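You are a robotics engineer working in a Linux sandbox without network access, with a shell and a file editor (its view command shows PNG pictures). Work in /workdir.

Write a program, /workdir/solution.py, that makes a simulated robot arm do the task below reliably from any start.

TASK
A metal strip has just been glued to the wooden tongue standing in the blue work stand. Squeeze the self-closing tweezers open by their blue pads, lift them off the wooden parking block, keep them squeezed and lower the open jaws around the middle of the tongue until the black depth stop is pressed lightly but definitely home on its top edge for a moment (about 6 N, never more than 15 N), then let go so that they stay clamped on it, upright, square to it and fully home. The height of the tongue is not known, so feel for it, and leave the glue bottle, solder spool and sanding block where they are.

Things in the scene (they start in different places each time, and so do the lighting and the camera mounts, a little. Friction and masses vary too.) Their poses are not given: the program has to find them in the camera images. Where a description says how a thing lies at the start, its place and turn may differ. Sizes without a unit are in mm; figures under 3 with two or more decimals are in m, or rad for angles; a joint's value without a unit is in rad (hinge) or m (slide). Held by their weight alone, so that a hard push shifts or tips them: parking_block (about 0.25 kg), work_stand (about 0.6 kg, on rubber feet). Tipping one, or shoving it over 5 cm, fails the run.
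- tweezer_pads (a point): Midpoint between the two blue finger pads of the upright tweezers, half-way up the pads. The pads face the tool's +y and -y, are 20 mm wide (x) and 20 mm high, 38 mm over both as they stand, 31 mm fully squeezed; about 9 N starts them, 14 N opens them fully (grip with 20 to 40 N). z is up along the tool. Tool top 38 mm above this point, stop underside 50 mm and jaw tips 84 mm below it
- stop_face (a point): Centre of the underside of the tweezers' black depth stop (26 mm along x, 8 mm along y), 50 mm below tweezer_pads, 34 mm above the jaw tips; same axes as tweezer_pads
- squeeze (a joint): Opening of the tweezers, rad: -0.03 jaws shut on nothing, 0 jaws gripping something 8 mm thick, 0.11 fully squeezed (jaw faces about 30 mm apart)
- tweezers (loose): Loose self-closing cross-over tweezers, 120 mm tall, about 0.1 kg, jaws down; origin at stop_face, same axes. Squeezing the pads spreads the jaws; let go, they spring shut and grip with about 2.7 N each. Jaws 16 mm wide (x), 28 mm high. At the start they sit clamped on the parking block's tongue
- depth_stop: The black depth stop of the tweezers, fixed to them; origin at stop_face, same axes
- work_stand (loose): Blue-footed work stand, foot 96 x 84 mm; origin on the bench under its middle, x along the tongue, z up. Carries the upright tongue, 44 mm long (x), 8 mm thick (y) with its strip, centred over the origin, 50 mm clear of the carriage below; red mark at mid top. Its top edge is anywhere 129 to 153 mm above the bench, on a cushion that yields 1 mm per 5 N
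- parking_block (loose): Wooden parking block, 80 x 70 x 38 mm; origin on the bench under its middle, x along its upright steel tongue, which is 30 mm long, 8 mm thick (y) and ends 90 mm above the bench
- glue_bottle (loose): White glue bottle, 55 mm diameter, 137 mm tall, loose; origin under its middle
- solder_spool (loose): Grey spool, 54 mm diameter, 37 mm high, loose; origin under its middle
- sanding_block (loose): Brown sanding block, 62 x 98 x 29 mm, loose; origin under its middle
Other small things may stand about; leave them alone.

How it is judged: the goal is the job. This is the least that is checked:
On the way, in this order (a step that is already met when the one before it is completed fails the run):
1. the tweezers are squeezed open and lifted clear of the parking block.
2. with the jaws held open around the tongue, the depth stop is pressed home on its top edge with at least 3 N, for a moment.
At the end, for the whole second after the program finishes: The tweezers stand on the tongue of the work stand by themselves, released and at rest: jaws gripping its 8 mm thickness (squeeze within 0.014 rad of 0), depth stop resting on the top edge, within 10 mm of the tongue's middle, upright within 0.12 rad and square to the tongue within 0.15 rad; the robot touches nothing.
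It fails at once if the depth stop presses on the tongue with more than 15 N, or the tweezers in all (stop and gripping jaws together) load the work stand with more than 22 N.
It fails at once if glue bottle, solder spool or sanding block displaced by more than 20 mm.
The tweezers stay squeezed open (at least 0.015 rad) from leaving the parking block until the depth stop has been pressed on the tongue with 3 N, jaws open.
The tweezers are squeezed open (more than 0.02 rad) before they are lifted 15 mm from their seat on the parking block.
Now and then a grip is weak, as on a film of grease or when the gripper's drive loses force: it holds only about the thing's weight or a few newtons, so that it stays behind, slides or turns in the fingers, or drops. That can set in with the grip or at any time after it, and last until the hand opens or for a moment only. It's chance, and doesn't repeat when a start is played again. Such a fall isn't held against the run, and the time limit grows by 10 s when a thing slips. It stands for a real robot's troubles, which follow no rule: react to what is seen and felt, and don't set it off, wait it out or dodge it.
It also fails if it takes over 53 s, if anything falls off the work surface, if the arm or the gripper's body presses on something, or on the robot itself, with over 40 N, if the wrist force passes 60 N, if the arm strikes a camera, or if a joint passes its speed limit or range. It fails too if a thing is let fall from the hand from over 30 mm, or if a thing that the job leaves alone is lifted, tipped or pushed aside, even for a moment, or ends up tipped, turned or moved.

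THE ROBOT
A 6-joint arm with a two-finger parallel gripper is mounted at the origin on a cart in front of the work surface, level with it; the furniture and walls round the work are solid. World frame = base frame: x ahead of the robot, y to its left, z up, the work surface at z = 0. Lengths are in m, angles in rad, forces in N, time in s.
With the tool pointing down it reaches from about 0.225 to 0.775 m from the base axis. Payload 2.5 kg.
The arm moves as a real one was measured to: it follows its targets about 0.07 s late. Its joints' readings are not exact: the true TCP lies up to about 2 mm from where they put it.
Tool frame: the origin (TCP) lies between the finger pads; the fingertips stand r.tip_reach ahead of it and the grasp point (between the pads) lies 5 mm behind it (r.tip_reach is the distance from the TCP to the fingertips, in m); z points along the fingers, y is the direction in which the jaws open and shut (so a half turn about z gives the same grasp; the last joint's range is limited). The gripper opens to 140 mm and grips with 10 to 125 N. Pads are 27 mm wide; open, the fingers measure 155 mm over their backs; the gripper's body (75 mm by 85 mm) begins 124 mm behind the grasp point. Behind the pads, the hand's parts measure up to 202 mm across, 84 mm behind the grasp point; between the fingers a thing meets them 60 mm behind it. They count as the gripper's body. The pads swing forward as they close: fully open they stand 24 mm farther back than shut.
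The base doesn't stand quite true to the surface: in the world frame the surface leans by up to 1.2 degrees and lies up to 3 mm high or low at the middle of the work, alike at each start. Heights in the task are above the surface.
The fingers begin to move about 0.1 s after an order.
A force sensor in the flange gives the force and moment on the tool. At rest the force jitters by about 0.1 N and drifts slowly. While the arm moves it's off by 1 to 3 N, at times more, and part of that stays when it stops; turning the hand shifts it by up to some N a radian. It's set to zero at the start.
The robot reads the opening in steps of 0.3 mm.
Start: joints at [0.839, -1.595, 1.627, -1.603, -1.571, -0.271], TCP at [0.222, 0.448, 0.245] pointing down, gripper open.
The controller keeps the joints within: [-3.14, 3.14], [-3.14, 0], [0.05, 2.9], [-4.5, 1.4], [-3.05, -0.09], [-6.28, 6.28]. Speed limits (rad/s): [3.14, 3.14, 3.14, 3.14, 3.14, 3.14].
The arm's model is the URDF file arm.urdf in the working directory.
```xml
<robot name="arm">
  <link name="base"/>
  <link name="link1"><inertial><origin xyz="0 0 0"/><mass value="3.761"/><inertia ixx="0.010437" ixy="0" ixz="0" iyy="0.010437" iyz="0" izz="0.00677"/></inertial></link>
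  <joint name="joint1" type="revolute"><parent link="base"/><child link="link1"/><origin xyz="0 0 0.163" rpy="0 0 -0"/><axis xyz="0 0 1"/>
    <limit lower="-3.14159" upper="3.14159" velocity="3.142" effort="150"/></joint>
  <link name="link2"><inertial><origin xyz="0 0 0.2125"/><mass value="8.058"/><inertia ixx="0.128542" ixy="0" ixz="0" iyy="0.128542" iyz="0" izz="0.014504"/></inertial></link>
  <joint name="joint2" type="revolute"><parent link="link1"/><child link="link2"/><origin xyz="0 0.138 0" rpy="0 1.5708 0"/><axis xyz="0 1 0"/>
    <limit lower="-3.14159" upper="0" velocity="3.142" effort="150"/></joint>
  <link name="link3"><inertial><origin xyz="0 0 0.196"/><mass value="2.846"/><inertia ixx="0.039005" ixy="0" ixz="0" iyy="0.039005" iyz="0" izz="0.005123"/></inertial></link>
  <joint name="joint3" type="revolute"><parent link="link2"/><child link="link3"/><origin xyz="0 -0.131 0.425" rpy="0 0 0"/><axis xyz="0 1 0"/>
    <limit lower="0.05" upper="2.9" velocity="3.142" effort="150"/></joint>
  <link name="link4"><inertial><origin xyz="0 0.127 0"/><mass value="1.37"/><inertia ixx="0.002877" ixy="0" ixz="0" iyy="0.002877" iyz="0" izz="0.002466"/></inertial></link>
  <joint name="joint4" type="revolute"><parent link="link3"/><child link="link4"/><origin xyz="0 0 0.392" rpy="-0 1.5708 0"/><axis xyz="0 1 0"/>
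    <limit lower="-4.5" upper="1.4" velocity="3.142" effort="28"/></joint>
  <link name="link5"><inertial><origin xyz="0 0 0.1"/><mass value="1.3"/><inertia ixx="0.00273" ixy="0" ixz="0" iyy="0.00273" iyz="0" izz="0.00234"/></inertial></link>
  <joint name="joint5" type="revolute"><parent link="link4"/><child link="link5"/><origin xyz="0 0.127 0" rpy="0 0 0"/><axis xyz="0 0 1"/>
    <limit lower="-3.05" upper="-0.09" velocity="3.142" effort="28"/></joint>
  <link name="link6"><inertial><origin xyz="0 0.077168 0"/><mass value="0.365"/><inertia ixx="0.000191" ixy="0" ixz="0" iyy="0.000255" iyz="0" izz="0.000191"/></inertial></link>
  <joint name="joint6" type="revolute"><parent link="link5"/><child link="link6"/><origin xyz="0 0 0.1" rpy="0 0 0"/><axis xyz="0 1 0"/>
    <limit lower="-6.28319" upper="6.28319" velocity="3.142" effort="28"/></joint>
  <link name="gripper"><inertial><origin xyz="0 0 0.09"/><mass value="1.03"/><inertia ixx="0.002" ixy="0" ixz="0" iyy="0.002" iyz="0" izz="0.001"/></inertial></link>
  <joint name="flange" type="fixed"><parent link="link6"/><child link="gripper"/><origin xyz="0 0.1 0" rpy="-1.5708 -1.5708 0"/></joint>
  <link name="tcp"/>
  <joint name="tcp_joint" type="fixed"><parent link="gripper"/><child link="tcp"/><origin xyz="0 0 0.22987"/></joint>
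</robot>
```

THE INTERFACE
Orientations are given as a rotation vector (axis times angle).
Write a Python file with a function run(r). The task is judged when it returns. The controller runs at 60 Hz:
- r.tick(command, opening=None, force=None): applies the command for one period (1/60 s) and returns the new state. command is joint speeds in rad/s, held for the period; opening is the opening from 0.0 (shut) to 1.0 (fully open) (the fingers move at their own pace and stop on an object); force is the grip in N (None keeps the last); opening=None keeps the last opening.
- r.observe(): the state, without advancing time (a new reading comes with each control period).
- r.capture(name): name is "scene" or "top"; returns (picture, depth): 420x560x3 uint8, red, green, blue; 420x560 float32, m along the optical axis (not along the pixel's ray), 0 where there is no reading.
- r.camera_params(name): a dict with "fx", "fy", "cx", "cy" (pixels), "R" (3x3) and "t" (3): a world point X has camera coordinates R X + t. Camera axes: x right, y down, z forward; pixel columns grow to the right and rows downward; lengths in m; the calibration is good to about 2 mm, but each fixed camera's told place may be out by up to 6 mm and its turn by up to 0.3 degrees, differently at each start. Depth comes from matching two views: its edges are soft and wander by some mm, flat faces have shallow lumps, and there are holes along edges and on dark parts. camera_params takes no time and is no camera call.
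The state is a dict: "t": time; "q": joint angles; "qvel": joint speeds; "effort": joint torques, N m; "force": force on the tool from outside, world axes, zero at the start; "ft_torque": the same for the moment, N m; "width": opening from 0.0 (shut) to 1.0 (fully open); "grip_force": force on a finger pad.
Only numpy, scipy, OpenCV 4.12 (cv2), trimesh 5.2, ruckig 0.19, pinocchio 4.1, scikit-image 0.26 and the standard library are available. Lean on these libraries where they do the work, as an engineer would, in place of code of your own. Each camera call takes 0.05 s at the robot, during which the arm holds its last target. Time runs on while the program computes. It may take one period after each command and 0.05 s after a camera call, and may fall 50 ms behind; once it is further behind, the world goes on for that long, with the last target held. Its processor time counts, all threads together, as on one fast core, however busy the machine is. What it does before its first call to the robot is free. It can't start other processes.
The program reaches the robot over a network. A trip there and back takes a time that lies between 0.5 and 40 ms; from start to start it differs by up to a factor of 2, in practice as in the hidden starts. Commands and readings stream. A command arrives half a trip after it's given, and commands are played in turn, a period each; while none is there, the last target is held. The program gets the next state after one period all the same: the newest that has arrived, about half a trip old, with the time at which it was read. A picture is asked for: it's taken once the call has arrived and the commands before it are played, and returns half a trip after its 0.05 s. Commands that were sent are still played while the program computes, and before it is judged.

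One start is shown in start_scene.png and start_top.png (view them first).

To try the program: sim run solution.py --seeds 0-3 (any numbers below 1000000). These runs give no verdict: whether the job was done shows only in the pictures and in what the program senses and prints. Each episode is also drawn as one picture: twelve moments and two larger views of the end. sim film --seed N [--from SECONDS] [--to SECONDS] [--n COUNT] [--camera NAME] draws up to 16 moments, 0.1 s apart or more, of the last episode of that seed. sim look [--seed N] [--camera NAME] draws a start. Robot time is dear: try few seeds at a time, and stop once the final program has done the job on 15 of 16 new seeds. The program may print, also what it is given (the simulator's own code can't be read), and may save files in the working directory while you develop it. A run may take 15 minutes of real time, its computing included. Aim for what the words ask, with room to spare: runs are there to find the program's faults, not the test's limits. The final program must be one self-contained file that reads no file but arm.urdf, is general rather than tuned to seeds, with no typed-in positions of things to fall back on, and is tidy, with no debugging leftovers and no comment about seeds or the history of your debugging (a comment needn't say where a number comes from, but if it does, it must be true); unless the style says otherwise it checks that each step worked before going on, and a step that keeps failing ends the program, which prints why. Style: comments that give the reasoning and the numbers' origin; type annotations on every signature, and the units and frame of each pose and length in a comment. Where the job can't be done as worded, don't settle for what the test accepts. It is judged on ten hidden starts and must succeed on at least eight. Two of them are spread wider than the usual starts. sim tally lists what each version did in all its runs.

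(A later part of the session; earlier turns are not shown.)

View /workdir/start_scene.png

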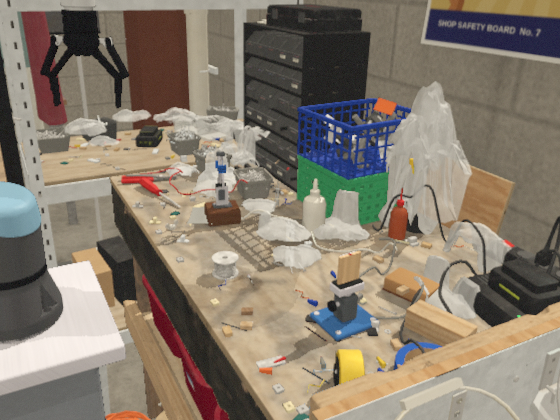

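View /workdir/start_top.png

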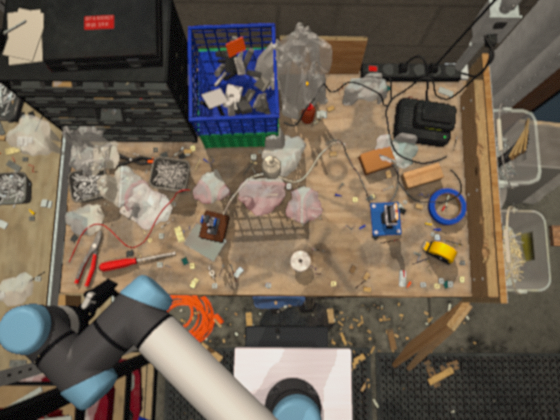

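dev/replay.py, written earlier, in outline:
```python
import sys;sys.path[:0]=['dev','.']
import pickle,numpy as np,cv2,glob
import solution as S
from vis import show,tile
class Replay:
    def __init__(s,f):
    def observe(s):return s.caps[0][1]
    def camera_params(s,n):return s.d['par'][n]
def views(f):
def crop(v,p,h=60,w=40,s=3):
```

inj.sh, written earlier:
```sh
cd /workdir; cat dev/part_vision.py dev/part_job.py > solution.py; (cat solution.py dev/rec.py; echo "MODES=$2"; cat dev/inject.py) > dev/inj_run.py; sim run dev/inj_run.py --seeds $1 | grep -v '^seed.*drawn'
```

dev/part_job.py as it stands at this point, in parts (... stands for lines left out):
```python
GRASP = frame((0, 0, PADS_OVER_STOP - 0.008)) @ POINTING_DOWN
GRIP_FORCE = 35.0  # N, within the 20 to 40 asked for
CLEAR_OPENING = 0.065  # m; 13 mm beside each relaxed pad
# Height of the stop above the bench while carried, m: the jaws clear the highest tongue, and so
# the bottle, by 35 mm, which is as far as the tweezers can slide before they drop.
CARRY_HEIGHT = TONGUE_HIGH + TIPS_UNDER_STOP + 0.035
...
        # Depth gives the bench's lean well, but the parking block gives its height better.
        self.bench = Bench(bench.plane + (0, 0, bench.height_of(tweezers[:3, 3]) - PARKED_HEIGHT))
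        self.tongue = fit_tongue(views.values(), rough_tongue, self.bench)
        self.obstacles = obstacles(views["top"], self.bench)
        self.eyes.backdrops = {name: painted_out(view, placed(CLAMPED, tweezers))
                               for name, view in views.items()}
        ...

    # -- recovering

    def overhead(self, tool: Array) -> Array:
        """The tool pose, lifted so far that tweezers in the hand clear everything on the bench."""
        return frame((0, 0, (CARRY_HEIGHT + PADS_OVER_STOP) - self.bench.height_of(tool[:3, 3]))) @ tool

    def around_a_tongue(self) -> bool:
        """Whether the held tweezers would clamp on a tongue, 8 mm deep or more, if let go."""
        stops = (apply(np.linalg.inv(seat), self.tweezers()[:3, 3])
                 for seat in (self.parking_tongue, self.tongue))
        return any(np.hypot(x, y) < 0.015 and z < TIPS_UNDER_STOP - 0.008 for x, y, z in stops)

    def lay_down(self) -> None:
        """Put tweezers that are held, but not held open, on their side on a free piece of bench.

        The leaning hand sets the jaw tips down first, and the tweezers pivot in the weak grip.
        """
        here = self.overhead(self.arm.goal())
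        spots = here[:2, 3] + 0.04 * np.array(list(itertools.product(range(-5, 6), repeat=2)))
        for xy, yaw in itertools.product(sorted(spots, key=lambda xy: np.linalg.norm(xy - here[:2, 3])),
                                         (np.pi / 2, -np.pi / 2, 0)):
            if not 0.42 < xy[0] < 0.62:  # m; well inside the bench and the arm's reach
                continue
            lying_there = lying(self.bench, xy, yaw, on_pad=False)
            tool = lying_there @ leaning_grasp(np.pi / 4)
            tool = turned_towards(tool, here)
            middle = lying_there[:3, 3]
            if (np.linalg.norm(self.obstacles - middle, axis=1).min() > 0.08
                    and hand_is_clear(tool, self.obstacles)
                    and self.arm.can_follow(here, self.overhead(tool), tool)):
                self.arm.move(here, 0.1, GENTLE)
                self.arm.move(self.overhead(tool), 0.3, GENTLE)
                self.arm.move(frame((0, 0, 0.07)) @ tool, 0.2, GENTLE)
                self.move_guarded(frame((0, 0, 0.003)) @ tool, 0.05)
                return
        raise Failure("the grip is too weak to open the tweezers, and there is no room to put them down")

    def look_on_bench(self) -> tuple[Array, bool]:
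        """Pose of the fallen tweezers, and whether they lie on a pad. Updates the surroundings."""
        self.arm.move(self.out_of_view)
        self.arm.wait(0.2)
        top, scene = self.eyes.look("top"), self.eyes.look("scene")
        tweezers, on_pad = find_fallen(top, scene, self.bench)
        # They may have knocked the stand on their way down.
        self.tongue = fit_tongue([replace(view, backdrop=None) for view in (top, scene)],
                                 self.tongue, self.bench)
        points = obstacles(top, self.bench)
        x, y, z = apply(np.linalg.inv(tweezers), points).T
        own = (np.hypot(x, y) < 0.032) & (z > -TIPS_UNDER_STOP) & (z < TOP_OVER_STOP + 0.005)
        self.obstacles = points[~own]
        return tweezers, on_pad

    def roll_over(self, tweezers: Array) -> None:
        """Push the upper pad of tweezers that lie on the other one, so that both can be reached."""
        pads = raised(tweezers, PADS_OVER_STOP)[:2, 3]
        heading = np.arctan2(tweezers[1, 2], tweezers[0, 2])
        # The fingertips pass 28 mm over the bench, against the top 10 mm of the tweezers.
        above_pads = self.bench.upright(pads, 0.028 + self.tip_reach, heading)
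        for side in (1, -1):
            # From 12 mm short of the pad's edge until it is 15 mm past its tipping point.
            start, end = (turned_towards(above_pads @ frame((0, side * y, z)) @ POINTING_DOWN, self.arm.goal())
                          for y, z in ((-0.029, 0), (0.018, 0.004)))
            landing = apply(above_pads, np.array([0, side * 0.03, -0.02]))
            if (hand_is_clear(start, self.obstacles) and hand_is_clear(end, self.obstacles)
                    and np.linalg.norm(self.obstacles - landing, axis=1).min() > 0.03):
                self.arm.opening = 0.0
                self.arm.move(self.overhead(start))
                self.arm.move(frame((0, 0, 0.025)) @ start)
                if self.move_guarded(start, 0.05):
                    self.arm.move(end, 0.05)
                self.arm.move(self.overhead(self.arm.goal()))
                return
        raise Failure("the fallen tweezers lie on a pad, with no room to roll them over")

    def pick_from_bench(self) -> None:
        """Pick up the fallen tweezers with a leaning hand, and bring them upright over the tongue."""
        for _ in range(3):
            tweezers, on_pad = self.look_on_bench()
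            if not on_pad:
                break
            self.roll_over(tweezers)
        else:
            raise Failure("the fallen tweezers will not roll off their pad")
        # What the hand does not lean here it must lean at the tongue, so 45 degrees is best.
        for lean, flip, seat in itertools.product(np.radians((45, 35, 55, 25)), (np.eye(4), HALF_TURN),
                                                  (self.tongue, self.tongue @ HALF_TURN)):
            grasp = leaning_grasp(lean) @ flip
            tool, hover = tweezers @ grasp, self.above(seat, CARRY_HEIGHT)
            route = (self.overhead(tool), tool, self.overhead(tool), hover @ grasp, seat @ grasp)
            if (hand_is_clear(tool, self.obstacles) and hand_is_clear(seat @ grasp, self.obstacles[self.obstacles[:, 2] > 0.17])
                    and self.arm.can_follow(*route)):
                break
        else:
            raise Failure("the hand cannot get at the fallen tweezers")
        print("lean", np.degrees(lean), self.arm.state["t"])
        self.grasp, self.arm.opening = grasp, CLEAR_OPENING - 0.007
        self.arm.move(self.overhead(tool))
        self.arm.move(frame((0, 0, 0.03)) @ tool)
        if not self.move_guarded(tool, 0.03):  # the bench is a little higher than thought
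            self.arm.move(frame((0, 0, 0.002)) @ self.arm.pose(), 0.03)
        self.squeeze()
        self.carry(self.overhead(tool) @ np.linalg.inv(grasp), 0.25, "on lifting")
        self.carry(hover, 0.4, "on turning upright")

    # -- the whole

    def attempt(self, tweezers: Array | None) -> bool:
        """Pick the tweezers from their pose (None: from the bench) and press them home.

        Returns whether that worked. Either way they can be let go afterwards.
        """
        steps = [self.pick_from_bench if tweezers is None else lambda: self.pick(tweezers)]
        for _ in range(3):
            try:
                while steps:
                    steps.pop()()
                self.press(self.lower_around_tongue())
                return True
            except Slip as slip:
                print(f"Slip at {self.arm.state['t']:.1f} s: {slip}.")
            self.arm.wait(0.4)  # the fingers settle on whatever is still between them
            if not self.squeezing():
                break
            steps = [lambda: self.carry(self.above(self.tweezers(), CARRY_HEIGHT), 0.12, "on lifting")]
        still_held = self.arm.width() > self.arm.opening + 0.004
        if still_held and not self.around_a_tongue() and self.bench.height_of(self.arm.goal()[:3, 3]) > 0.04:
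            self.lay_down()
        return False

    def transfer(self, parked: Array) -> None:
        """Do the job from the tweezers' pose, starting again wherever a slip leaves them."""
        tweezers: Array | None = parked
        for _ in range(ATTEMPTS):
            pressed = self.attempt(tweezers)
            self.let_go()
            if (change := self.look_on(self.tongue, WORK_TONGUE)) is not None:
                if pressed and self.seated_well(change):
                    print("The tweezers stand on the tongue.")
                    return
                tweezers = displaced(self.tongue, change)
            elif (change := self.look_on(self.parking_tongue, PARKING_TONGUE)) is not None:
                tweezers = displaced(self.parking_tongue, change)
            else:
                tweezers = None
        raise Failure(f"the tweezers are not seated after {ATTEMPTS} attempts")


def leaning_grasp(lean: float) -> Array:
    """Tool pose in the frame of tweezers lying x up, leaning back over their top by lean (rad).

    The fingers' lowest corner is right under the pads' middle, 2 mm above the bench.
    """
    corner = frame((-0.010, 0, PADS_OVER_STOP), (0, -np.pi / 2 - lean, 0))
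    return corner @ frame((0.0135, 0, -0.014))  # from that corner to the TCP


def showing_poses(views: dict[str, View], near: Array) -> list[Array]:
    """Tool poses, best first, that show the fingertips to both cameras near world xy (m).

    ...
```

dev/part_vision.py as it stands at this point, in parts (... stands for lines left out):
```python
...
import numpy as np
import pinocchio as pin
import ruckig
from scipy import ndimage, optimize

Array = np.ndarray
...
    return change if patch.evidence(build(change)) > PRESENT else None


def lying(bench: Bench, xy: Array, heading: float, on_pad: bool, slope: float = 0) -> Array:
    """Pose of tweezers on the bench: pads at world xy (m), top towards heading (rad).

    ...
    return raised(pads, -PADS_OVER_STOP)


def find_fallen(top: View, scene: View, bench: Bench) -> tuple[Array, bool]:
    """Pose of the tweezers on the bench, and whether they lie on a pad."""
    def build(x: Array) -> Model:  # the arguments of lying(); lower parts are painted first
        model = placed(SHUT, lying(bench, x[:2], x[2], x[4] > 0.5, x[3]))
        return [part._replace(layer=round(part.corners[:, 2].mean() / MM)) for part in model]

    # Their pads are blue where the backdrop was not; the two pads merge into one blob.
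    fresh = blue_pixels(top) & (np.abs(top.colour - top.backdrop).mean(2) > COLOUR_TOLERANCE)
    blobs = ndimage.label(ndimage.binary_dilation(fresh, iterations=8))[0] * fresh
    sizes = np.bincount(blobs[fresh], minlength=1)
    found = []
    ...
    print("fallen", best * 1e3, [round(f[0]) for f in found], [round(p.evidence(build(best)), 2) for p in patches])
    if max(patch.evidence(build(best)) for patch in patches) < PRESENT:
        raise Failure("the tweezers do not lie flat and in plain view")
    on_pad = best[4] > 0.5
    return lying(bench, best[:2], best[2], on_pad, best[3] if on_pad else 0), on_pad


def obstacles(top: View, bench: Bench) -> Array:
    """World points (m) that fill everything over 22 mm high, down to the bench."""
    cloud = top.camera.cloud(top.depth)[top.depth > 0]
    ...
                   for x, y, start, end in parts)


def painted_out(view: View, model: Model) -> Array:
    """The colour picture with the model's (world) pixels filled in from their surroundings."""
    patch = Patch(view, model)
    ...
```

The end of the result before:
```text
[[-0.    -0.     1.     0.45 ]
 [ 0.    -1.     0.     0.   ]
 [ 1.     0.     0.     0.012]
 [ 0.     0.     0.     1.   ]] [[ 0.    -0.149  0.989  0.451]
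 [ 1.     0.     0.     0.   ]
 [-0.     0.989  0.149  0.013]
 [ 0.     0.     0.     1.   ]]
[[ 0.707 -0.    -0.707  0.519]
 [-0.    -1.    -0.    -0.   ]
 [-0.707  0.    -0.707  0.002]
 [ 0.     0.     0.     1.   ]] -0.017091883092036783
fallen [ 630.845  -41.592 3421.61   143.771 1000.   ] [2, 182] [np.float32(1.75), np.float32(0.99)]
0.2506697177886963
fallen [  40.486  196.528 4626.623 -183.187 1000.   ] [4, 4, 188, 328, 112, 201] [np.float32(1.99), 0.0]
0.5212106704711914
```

```bash
cd /workdir; python3 - <<'E'
s=open('dev/part_job.py').read()
s=s.replace("def leaning_grasp(lean: float)","def leaning_grasp(lean: float, tip_reach: float)").replace("frame((0.0135, 0, -0.014))  # from that corner to the TCP","frame((-0.0135, 0, -tip_reach))  # from that corner of a 27 mm pad to the TCP")
s=s.replace("leaning_grasp(np.pi / 4)","leaning_grasp(np.pi / 4, self.tip_reach)").replace("leaning_grasp(lean) @","leaning_grasp(lean, self.tip_reach) @")
open('dev/part_job.py','w').write(s)
v=open('dev/part_vision.py').read()
v=v.replace('''    blobs = ndimage.label(''','''    fresh &= (top.depth == 0) | (bench.height_of(top.camera.cloud(top.depth)) < 0.07)
    blobs = ndimage.label(''')
open('dev/part_vision.py','w').write(v)
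E
sh dev/inj.sh 5-8 "[('drop',(1.8,3.2))]"
```

```text
seed 5: ran (40.34 s, 2.88 s of it while the program computed)
  peaks (forces smoothed over 0.04 s; joint_speed as a share of its limit): {'wrist_N': 6.99, 'joint_speed': 0.44}
  printed:
    top [0.5 1.6]; scene [-0.7  0.6]; top [-1.  2.]; scene [-0.6  0.5]; survey [-3.2  4.  -0.9] [578.3  83.   87.6] -0.46 [ 442.4 -260.8  149.7] -0.21
    INJECT drop 11.66
    Slip at 12.3 s: grip lost on the way (23 mm, 0 N).
    evidence -1.98 [  6.7  -7.4 -10.8]
    evidence -0.11 [ 3.5 -3.3 58.3]
    fallen [ 523.  -111.9 1298.4  -30.3    0. ] [325, -159] [np.float32(2.02), 2.39]
    lean 35.0 17.7
    evidence 2.22 [  1.1   3.1 -23.4]
    Pressed home with 5.9 N. [-0.   0.  -0.6] 36.4667
    evidence 1.97 [ -0.8   0.3 -14.1]
    The tweezers stand on the tongue.
    saved data/run_1799215305.919.pkl
seed 6: ran (18.95 s, 2.35 s of it while the program computed)
  peaks (forces smoothed over 0.04 s; joint_speed as a share of its limit): {'wrist_N': 1.75, 'joint_speed': 0.43}
  printed:
    top [1.2 0.9]; scene [-1.2 -1.4]; top [0.4 0.6]; scene [-1. -2.]; survey [ 1.9  3.4 -2.7] [ 494.8 -188.4   87.7] -0.21 [489.4 177.  151.9] -0.13
    INJECT drop 10.72
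    Slip at 11.7 s: grip lost on the way (23 mm, 0 N).
    evidence -1.88 [  -3.5   -7.  -311.4]
    evidence -1.13 [  -3.4   -6.2 -261.7]
    fallen [ 470.8  110.1 1403.5    5.4    0. ] [122, -131] [np.float32(1.06), np.float32(0.29)]
    Giving up: the hand cannot get at the fallen tweezers.
    saved data/run_1799215283.599.pkl
seed 7: ran (19.87 s, 1.96 s of it while the program computed)
  peaks (forces smoothed over 0.04 s; joint_speed as a share of its limit): {'wrist_N': 1.83, 'joint_speed': 0.43}
  printed:
    top [0.4 1. ]; scene [-0.3  0.3]; top [-0.7  0.3]; scene [-1.3  1.2]; survey [ 0.7  4.9 -2.5] [508.2 151.4  88.6] 0.34 [ 447.4 -269.   136.2] -0.28
    INJECT drop 11.0
    Slip at 12.5 s: grip lost on the way (23 mm, 0 N).
    evidence -1.41 [  -5.6   -7.2 -134.1]
    evidence -0.39 [ 0.2 -2.7  9.4]
    fallen [ 472.2  -31.9 4426.3  148.7 1000. ] [110, 404] [np.float32(1.91), np.float32(1.03)]
    Giving up: the fallen tweezers lie on a pad, with no room to roll them over.
    saved data/run_1799215286.737.pkl
seed 8: ran (19.06 s, 2.5 s of it while the program computed)
  peaks (forces smoothed over 0.04 s; joint_speed as a share of its limit): {'wrist_N': 1.81, 'joint_speed': 0.41}
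  printed:
    top [1.5 1. ]; scene [1.2 0.4]; top [0.6 1.4]; scene [ 1.3 -0.1]; survey [-2.3  5.9  0.3] [ 442.7 -230.4   87.9] -0.15 [450.  209.9 132.4] 0.29
    INJECT drop 11.56
    Slip at 12.1 s: grip lost on the way (23 mm, 0 N).
    evidence -1.6 [  -8.5   -8.  -255.7]
    evidence -1.5 [  7.9  -6.8 -69.3]
    fallen [ 465.1  375.3 4873.7   24.2    0. ] [-200, -369, 248, -226] [np.float32(2.09), np.float32(1.45)]
    Giving up: the hand cannot get at the fallen tweezers.
    saved data/run_1799215283.457.pkl
4 run
```

```bash
cd /workdir; cat > dev/t9.py <<'E'
import sys;sys.path[:0]=['dev','.']
from replay import *
np.set_printoptions(precision=3,suppress=True,linewidth=200)
rows=[]
for f in sys.argv[1:]:
    r,arm,first,o=setup(f)
    b=S.find_bench(first['top']);p,t=S.spot_things(first['top'],b);seat,p=S.fit_parked(first.values(),p);b=S.Bench(b.plane+(0,0,b.height_of(p[:3,3])-.09))
    i=max(k for k,x in enumerate(o) if x[0]=='top');top,sc=o[i][3],o[i+1][3]
    try: T,op=S.find_fallen(top,sc,b)
    except S.Failure as e: print(e);T=t
    pts=S.obstacles(top,b);c=top.colour.copy()
    h=b.height_of(top.camera.cloud(top.depth));m=(h>.022)&(top.depth>0);c[m]=c[m]*.5+[127,0,0]
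    pp=S.raised(T,.05)[:3,3]
    rows.append([crop(top,pp,50,60,4),crop(S.replace(top,colour=c),pp,50,60,4),crop(sc,pp,50,60,4)])
cv2.imwrite('a.png',tile(rows))
E
python3 dev/t9.py data/run_1799215283.599.pkl data/run_1799215286.737.pkl data/run_1799215283.457.pkl; ls -t pics | head -5
```

View /workdir/a.png

```bash
cd /workdir; sim film --seed 5 --from 19 --to 40 --n 16
```

```text
fallen [ 470.781  110.06  1403.962    9.22     0.   ] [119, -133] [np.float32(1.04), np.float32(0.31)]
fallen [ 472.302  -31.765 4427.372  143.688 1000.   ] [109, 404] [np.float32(1.91), np.float32(1.0)]
fallen [ 465.151  375.339 4873.991   23.936    0.   ] [-200, -369, 260, -227] [np.float32(2.1), np.float32(1.45)]
film_28_8.png
film_28_7.png
film_28_6.png
film_28_5.png
film_24_8.png
```

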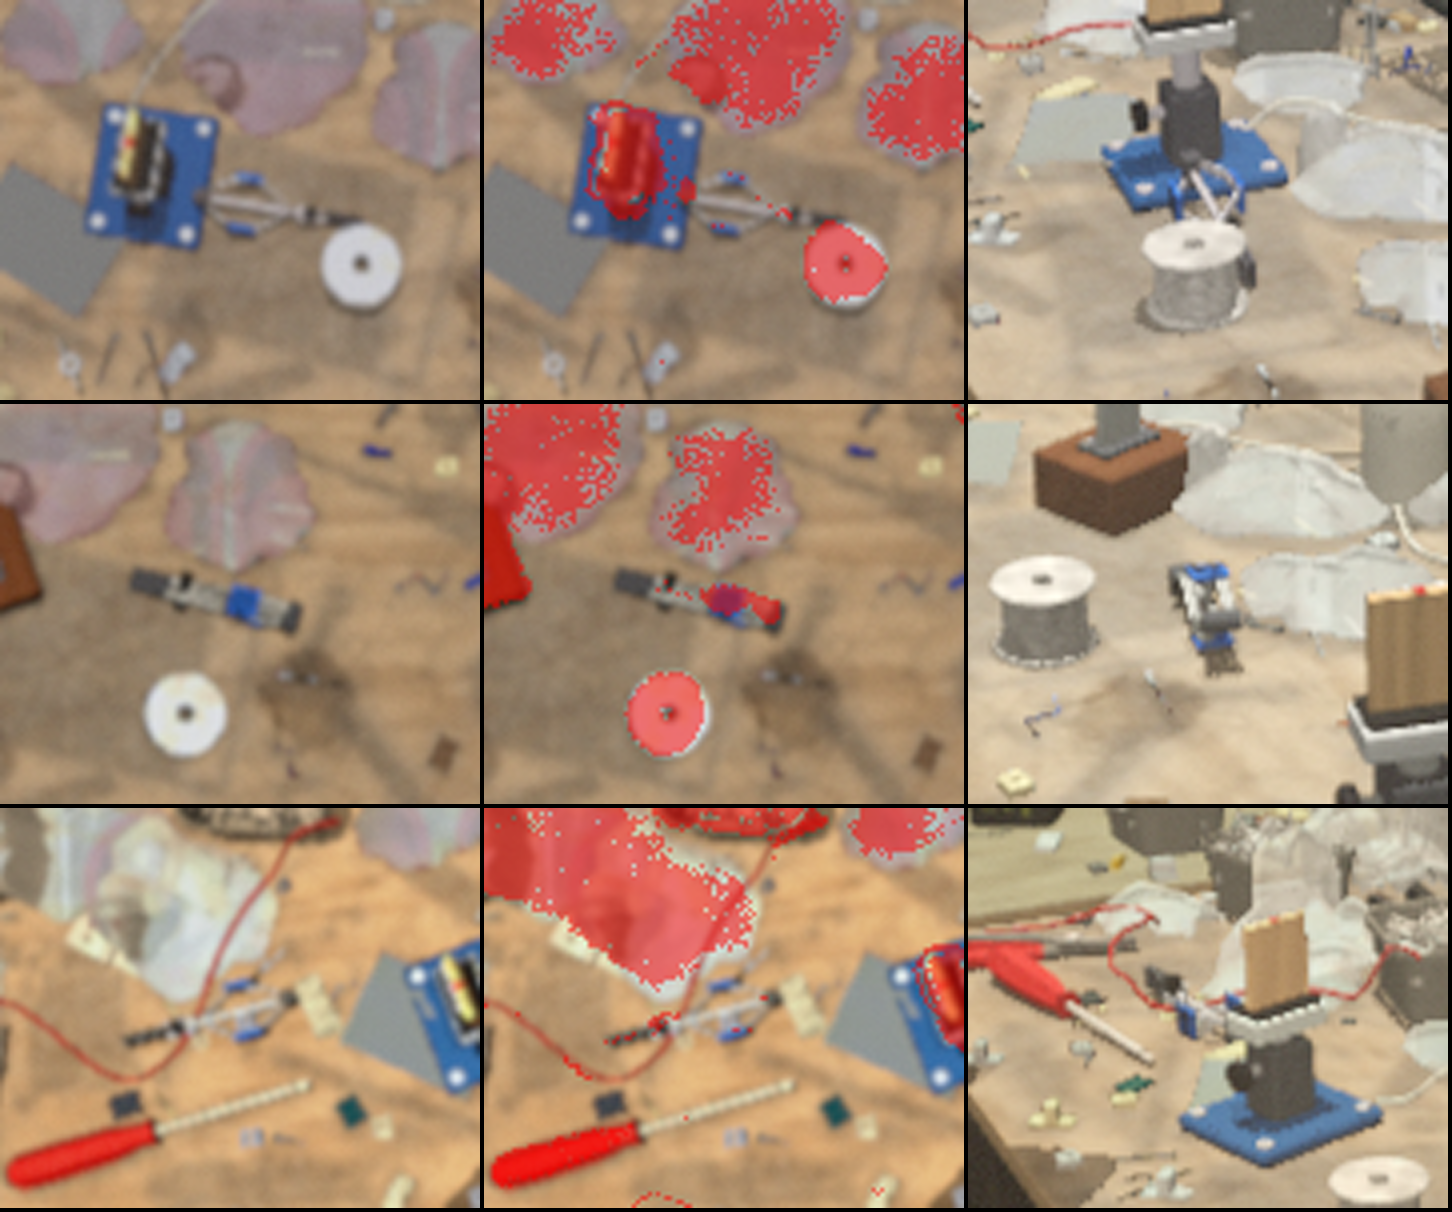

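```text
picture: /workdir/pics/part_0_5.png
```

View /workdir/pics/part_0_5.png

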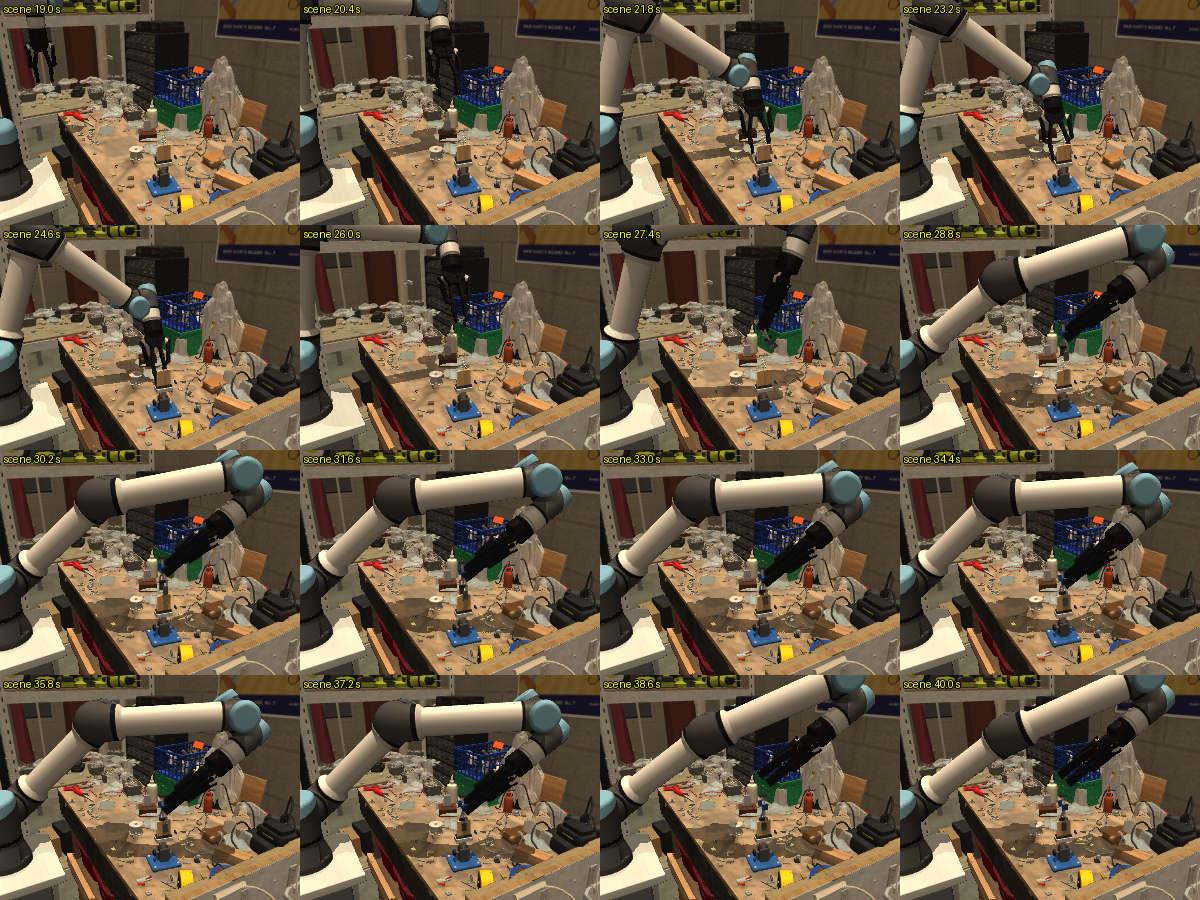

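```bash
cd /workdir; python3 - <<'E'
v=open('dev/part_vision.py').read()
a=v.index('def lying(');b=v.index('def find_fallen(')
v=v[:a]+'''def lying(place: Array, on_pad: bool, slope: float = 0) -> Array:
    """Pose of tweezers lying at place: a pose on the bench under their pads, x towards their top.

    They lie on one pad (their y up), where the jaws may droop by slope (rad), or else on their
    side (x up), resting on the ends of the stop and the top.
    """
    pads = place @ frame((0, 0, 0.020 if on_pad else 0.012), (0, np.pi / 2 - slope, 0))
    return raised(pads @ frame(turn=(0, 0, np.pi / 2 if on_pad else np.pi)), -PADS_OVER_STOP)


'''+v[b:]
v=v.replace('''"""Pose of the tweezers on the bench, and whether they lie on a pad."""
    def build(x: Array) -> Model:  # the arguments of lying(); lower parts are painted first
        model = placed(SHUT, lying(bench, x[:2], x[2], x[4] > 0.5, x[3]))
        return [part._replace(layer=round(part.corners[:, 2].mean() / MM)) for part in model]
''','''"""The place at which the tweezers are lying(), and whether on a pad."""
    def build(x: Array) -> Model:  # world x and y (m), heading and slope (rad), on a pad (0, 1)
        model = placed(SHUT, lying(bench.upright(x[:2], 0, x[2]), x[4] > 0.5, x[3]))
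        return [part._replace(layer=round(part.corners[:, 2].mean() / MM)) for part in model]
''').replace('''    on_pad = best[4] > 0.5
    return lying(bench, best[:2], best[2], on_pad, best[3] if on_pad else 0), on_pad
''','''    return bench.upright(best[:2], 0, best[2]), best[4] > 0.5
''')
a=v.index('def obstacles(');b=v.index('def painted_out(')
v=v[:a]+'''def obstacles(top: View, bench: Bench, tool: Array) -> Array:
    """World points (m) that fill everything over 22 mm high, and mark where the bench ends.

    The arm itself, drawn back to the given tool pose, is left out.
    """
    cloud = top.camera.cloud(top.depth)
    height = np.where(top.depth > 0, bench.height_of(cloud), 0)
    is_arm = (height > 0.2) & (cloud[..., 0] < tool[0, 3] + 0.12)
    tall = ndimage.binary_opening(height > 0.022, np.ones((2, 2))) & ~is_arm
    points = [cloud[tall & (height > drop)] - (0, 0, drop) for drop in np.arange(0, 0.5, 0.02)]
    beyond = at_height(top, height < -0.05, bench, 0)
    points = np.concatenate([*points, np.c_[beyond, np.zeros(len(beyond))]])
    points = points[(np.hypot(points[:, 0], points[:, 1]) < 1.0) & (points[:, 0] > 0.2)]
    cells = np.round(points / 0.005).astype(np.int64) @ (1 << 20, 1 << 10, 1)  # one point per 5 mm
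    return points[np.unique(cells, return_index=True)[1]]


def hand_is_clear(tool: Array, opening: float, points: Array) -> bool:
    """Whether the hand at this pose and opening (m) misses the world points (m).

    As the obstacles are filled down to the bench, it then also misses them on its way down.
    """
    local = apply(np.linalg.inv(tool), points)
    across, behind = np.abs(local[:, :2]), -local[:, 2]
    # Half sizes in x and y and span behind the TCP (m), with about 6 mm to spare: fingers,
    # knuckles, body and wrist.
    parts = ((0.019, opening / 2 + 0.016, -0.02, 0.05), (0.028, opening / 4 + 0.072, 0.05, 0.14),
             (0.050, 0.055, 0.12, 0.40))
    return not any(np.any((across < (x, y)).all(1) & (behind > start) & (behind < end))
                   for x, y, start, end in parts)


'''+v[b:]
open('dev/part_vision.py','w').write(v)

s=open('dev/part_job.py').read()
s=s.replace('obstacles(views["top"], self.bench)','obstacles(views["top"], self.bench, self.out_of_view)')
a=s.index('    def overhead(');b=s.index('    # -- the whole')
s=s[:a]+'''    def overhead(self, tool: Array) -> Array:
        """The tool pose, lifted so far that tweezers in the hand clear everything on the bench."""
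        return frame((0, 0, CARRY_HEIGHT + PADS_OVER_STOP - self.bench.height_of(tool[:3, 3]))) @ tool

    def reach_down(self, tool: Array, gap: float = 0.03, acceleration: float = 1.2) -> None:
        """Take the hand from above to a tool pose close to the bench, the last gap (m) by feel."""
        self.arm.move(self.overhead(tool), acceleration=acceleration)
        self.arm.move(frame((0, 0, gap)) @ tool, acceleration=acceleration)
        if not self.move_guarded(tool, 0.04):
            self.arm.move(frame((0, 0, 0.003)) @ self.arm.pose(), 0.04)

    def bench_grasp(self, place: Array, lean: float) -> Array:
        """Tool pose for tweezers lying() at place, leaning back over their top by lean (rad).

        The lowest corner of the 27 mm wide fingers is 2 mm above the bench.
        """
        height = 0.002 + self.tip_reach * np.cos(lean) + 0.0135 * np.sin(lean)
        return place @ frame((0, 0, height), (0, lean, 0)) @ POINTING_DOWN

    def free_place(self) -> Array:
        """The nearest place with room to lay the tweezers, roll them and lean over them."""
        here = self.overhead(self.arm.goal())
        spots = here[:2, 3] + 0.025 * np.array(list(itertools.product(range(-14, 15), repeat=2)))
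        radius = np.linalg.norm(spots, axis=1)
        spots = spots[(radius > 0.38) & (radius < 0.65) & (spots[:, 0] > 0.3)]  # m; easy reach
        tree = spatial.KDTree(self.obstacles[:, :2])
        for xy in sorted(spots[tree.query(spots)[0] > 0.05], key=lambda xy: np.linalg.norm(xy - here[:2, 3])):
            for heading in np.radians((90, -90, 45, -45, 0)):  # top not towards the robot
                place = self.bench.upright(xy, 0, heading)
                tool = turned_towards(self.bench_grasp(place, np.pi / 4), here)
                axis = apply(place, np.outer((-0.08, -0.04, 0, 0.03), (1, 0, 0)))
                if (tree.query(axis[:, :2])[0].min() > 0.04
                        and hand_is_clear(tool, BENCH_OPENING + 0.02, self.obstacles)
                        and self.arm.can_follow(here, self.overhead(tool), tool)):
                    return place
        raise Failure("there is no free place on the bench for the tweezers")

    def around_a_tongue(self) -> bool:
        """Whether the held tweezers would clamp on a tongue, 8 mm deep or more, if let go."""
        stops = (apply(np.linalg.inv(seat), self.tweezers()[:3, 3])
                 for seat in (self.parking_tongue, self.tongue))
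        return any(np.hypot(x, y) < 0.015 and z < TIPS_UNDER_STOP - 0.008 for x, y, z in stops)

    def lay_down(self) -> None:
        """Lay tweezers that are held, but not held open, on their side on the bench.

        Their jaws come down first, at 45 degrees, and they pivot in the weak grip.
        """
        self.arm.move(self.overhead(self.arm.goal()), 0.1, GENTLE)
        tool = self.bench_grasp(self.free_place(), np.pi / 4)
        self.reach_down(turned_towards(tool, self.arm.goal()), 0.06, GENTLE)

    def look_on_bench(self) -> tuple[Array, bool]:
        """Where the tweezers are lying(), and whether on a pad. Updates the surroundings."""
        self.arm.move(self.out_of_view, 0.6)
        self.arm.wait(0.2)
        top, scene = self.eyes.look("top"), self.eyes.look("scene")
        place, on_pad = find_fallen(top, scene, self.bench)
        # They may have knocked the stand on their way down.
        self.tongue = fit_tongue([replace(view, backdrop=None) for view in (top, scene)],
                                 self.tongue, self.bench)
        points = obstacles(top, self.bench, self.out_of_view)
        x, y, z = apply(np.linalg.inv(place), points).T  # m; the tweezers are no obstacle
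        self.obstacles = points[(np.abs(x + 0.02) > 0.065) | (np.abs(y) > 0.025) | (z > 0.05)]
        return place, on_pad

    def shift(self, place: Array, on_pad: bool) -> Array:
        """Carry the lying tweezers, as they lie, from place to a free place, which is returned."""
        arm = self.arm
        opening = BENCH_OPENING - 0.018 * on_pad  # on a pad they are 18 mm narrower
        tool = turned_towards(raised(self.bench_grasp(place, 0), -0.004), arm.goal())
        if not (hand_is_clear(tool, opening, self.obstacles) and arm.can_follow(self.overhead(tool), tool)):
            raise Failure("the hand cannot get at the fallen tweezers")
        arm.opening = opening
        self.reach_down(tool)
        arm.ramp_fingers(0.012, 0.06, GRIP_FORCE)
        arm.wait(0.2)
        if arm.state["grip_force"] < 9:
            raise Slip("the fingers closed beside the fallen tweezers")
        arm.move(self.overhead(tool))
        free = self.free_place()
        self.reach_down(raised(free, 0.002) @ np.linalg.inv(place) @ tool, 0.015)
        arm.opening = arm.width()
        arm.ramp_fingers(opening, 0.05)
        arm.wait(0.15)
        arm.move(self.overhead(arm.goal()))
        return free

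    def roll_over(self, place: Array) -> bool:
        """Push tweezers that lie on a pad at place onto their side. False if there is no room."""
        for side in (1, -1):
            # The fingertips pass 28 mm over the bench, against the upper pad, from 12 mm short
            # of its edge until it is 15 mm past the tipping point.
            start, end = (turned_towards(place @ frame((0, side * y, z + self.tip_reach))
                                         @ POINTING_DOWN, self.arm.goal())
                          for y, z in ((-0.029, 0.028), (0.018, 0.032)))
            landing = apply(place, np.array([0, side * 0.03, 0.02]))
            if (hand_is_clear(start, 0, self.obstacles) and hand_is_clear(end, 0, self.obstacles)
                    and np.linalg.norm(self.obstacles - landing, axis=1).min() > 0.025):
                self.arm.opening = 0.0
                self.reach_down(start, 0.02)
                self.arm.move(end, 0.06)
                self.arm.move(self.overhead(end))
                return True
        return False

    def pick_leaning(self, place: Array) -> bool:
        """Squeeze tweezers on their side at place and bring them upright over the tongue.

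        What the hand does not lean here it must lean there, so 45 degrees is tried first.
        Returns False, without moving, if the hand has no room.
        """
        tall = self.obstacles[self.bench.height_of(self.obstacles) > TONGUE_HIGH + 0.01]
        options = itertools.product(np.radians((45, 35, 55, 25)), (np.eye(4), HALF_TURN),
                                    (self.tongue, self.tongue @ HALF_TURN))
        for lean, flip, seat in options:
            tool = self.bench_grasp(place, lean) @ flip
            grasp = np.linalg.inv(lying(place, on_pad=False)) @ tool
            lifted, hover = self.overhead(tool), self.above(seat, CARRY_HEIGHT)
            if (hand_is_clear(tool, BENCH_OPENING, self.obstacles)
                    and hand_is_clear(seat @ grasp, CLEAR_OPENING, tall)
                    and self.arm.can_follow(lifted, tool, lifted, hover @ grasp, seat @ grasp)):
                print("lean", np.degrees(lean), self.arm.state["t"])
                self.grasp, self.arm.opening = grasp, BENCH_OPENING
                self.reach_down(tool)
                self.squeeze()
                self.carry(lifted @ np.linalg.inv(grasp), 0.3, "on lifting")
                self.carry(hover, 0.4, "on turning upright")
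                return True
        return False

    def pick_from_bench(self) -> None:
        """Find the fallen tweezers, get them into a position to be picked, and pick them."""
        for _ in range(3):
            place, on_pad = self.look_on_bench()
            if on_pad:
                if not self.roll_over(place):
                    self.roll_over(self.shift(place, on_pad))
            elif self.pick_leaning(place) or self.pick_leaning(self.shift(place, on_pad)):
                return
        raise Failure("the fallen tweezers cannot be brought into a position to be picked")

'''+s[b:]
a=s.index('def leaning_grasp(');b=s.index('def showing_poses(')
s=s[:a]+s[b:]
s=s.replace('''# Height of the stop above the bench while''','''BENCH_OPENING = 0.056  # m; on the cluttered bench, 8 mm beside each pad of shut tweezers
# Height of the stop above the bench while''')
open('dev/part_job.py','w').write(s)
v=open('dev/part_vision.py').read().replace("import ndimage, optimize","import ndimage, optimize, spatial");open('dev/part_vision.py','w').write(v)
E
sed -i 's/obstacles(top,b)/obstacles(top,b,S.frame((.22,.45,.25)))/;s/pp=S.raised(T,.05)/pp=T/' dev/t9.py
sh dev/inj.sh 6-9 "[('drop',(1.8,3.2))]"
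```

```text
seed 6: ran (18.52 s, 2.04 s of it while the program computed)
  peaks (forces smoothed over 0.04 s; joint_speed as a share of its limit): {'wrist_N': 1.74, 'joint_speed': 0.43}
  printed:
    top [1.2 0.9]; scene [-1.2 -1.4]; top [0.4 0.6]; scene [-1. -2.]; survey [ 1.9  3.4 -2.7] [ 494.8 -188.4   87.7] -0.21 [489.4 177.  151.9] -0.13
    INJECT drop 10.4
    Slip at 11.8 s: grip lost on the way (23 mm, 0 N).
    evidence -1.9 [  -3.6   -7.  -321.9]
    evidence -1.14 [  -3.4   -6.3 -266.1]
    fallen [ 503.3  -17.7 1476.5  101.3 1000. ] [175, 376] [np.float32(1.98), np.float32(0.74)]
    Giving up: the hand cannot get at the fallen tweezers.
    saved data/run_1799215438.100.pkl
seed 7: ran (19.33 s, 1.72 s of it while the program computed)
  peaks (forces smoothed over 0.04 s; joint_speed as a share of its limit): {'wrist_N': 1.83, 'joint_speed': 0.57}
  printed:
    top [0.5 1. ]; scene [-0.3  0.3]; top [-0.7  0.4]; scene [-1.4  1.2]; survey [ 1.6  5.1 -3. ] [508.3 151.5  88.6] 0.34 [ 447.5 -268.8  136.1] -0.28
    INJECT drop 11.97
    Slip at 12.6 s: grip lost on the way (23 mm, 0 N).
    evidence -1.42 [  -5.3   -8.1 -114.5]
    evidence -0.39 [ 0.  -2.7  4.2]
    fallen [ 457.9 -239.8 1487.1  -62.5 1000. ] [-221, -180] [np.float32(0.34), np.float32(-1.04)]
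    Giving up: the tweezers do not lie flat and in plain view.
    saved data/run_1799215438.135.pkl
seed 8: ran (39.95 s, 2.43 s of it while the program computed)
  peaks (forces smoothed over 0.04 s; joint_speed as a share of its limit): {'wrist_N': 5.9, 'joint_speed': 0.41}
  printed:
    top [1.5 1. ]; scene [1.2 0.4]; top [0.6 1.4]; scene [ 1.3 -0.1]; survey [-2.3  5.9  0.3] [ 442.7 -230.4   87.9] -0.15 [450.  209.9 132.4] 0.29
    INJECT drop 10.52
    Slip at 12.2 s: grip lost on the way (23 mm, 0 N).
    evidence -1.61 [  -8.6   -7.9 -237.2]
    evidence -1.51 [  7.9  -6.8 -69.3]
    fallen [ 424.5  -78.3 1573.8  -21.4    0. ] [265, -190] [np.float32(2.06), np.float32(1.77)]
    lean 45.0 16.4
    evidence 1.8 [-0.9  1.5 -6.3]
    Pressed home with 5.9 N. [-0.   0.  -1.1] 36.175
    evidence 1.82 [ 1.7  0.5 32.6]
    The tweezers stand on the tongue.
    saved data/run_1799215460.125.pkl
seed 9: ran (20.04 s, 2.36 s of it while the program computed)
  peaks (forces smoothed over 0.04 s; joint_speed as a share of its limit): {'wrist_N': 1.89, 'joint_speed': 0.48}
  printed:
    top [-0.1 -1.7]; scene [-2.3 -2.4]; top [-1.3 -1.5]; scene [-3.2 -2.1]; survey [-2.1  3.3 -1.1] [499.4 188.3  88.4] 0.42 [ 587.  -220.5  145.3] 0.28
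    INJECT drop 11.67
    Slip at 12.6 s: grip lost on the way (23 mm, 0 N).
    evidence -1.02 [  -5.7   -6.6 -223.9]
    evidence -0.48 [   0.7    0.4 -446.4]
    fallen [ 508.2 -167.4 4388.2   12.7    0. ] [442, 107] [np.float32(2.07), np.float32(1.49)]
    Giving up: the hand cannot get at the fallen tweezers.
    saved data/run_1799215441.611.pkl
4 run
```

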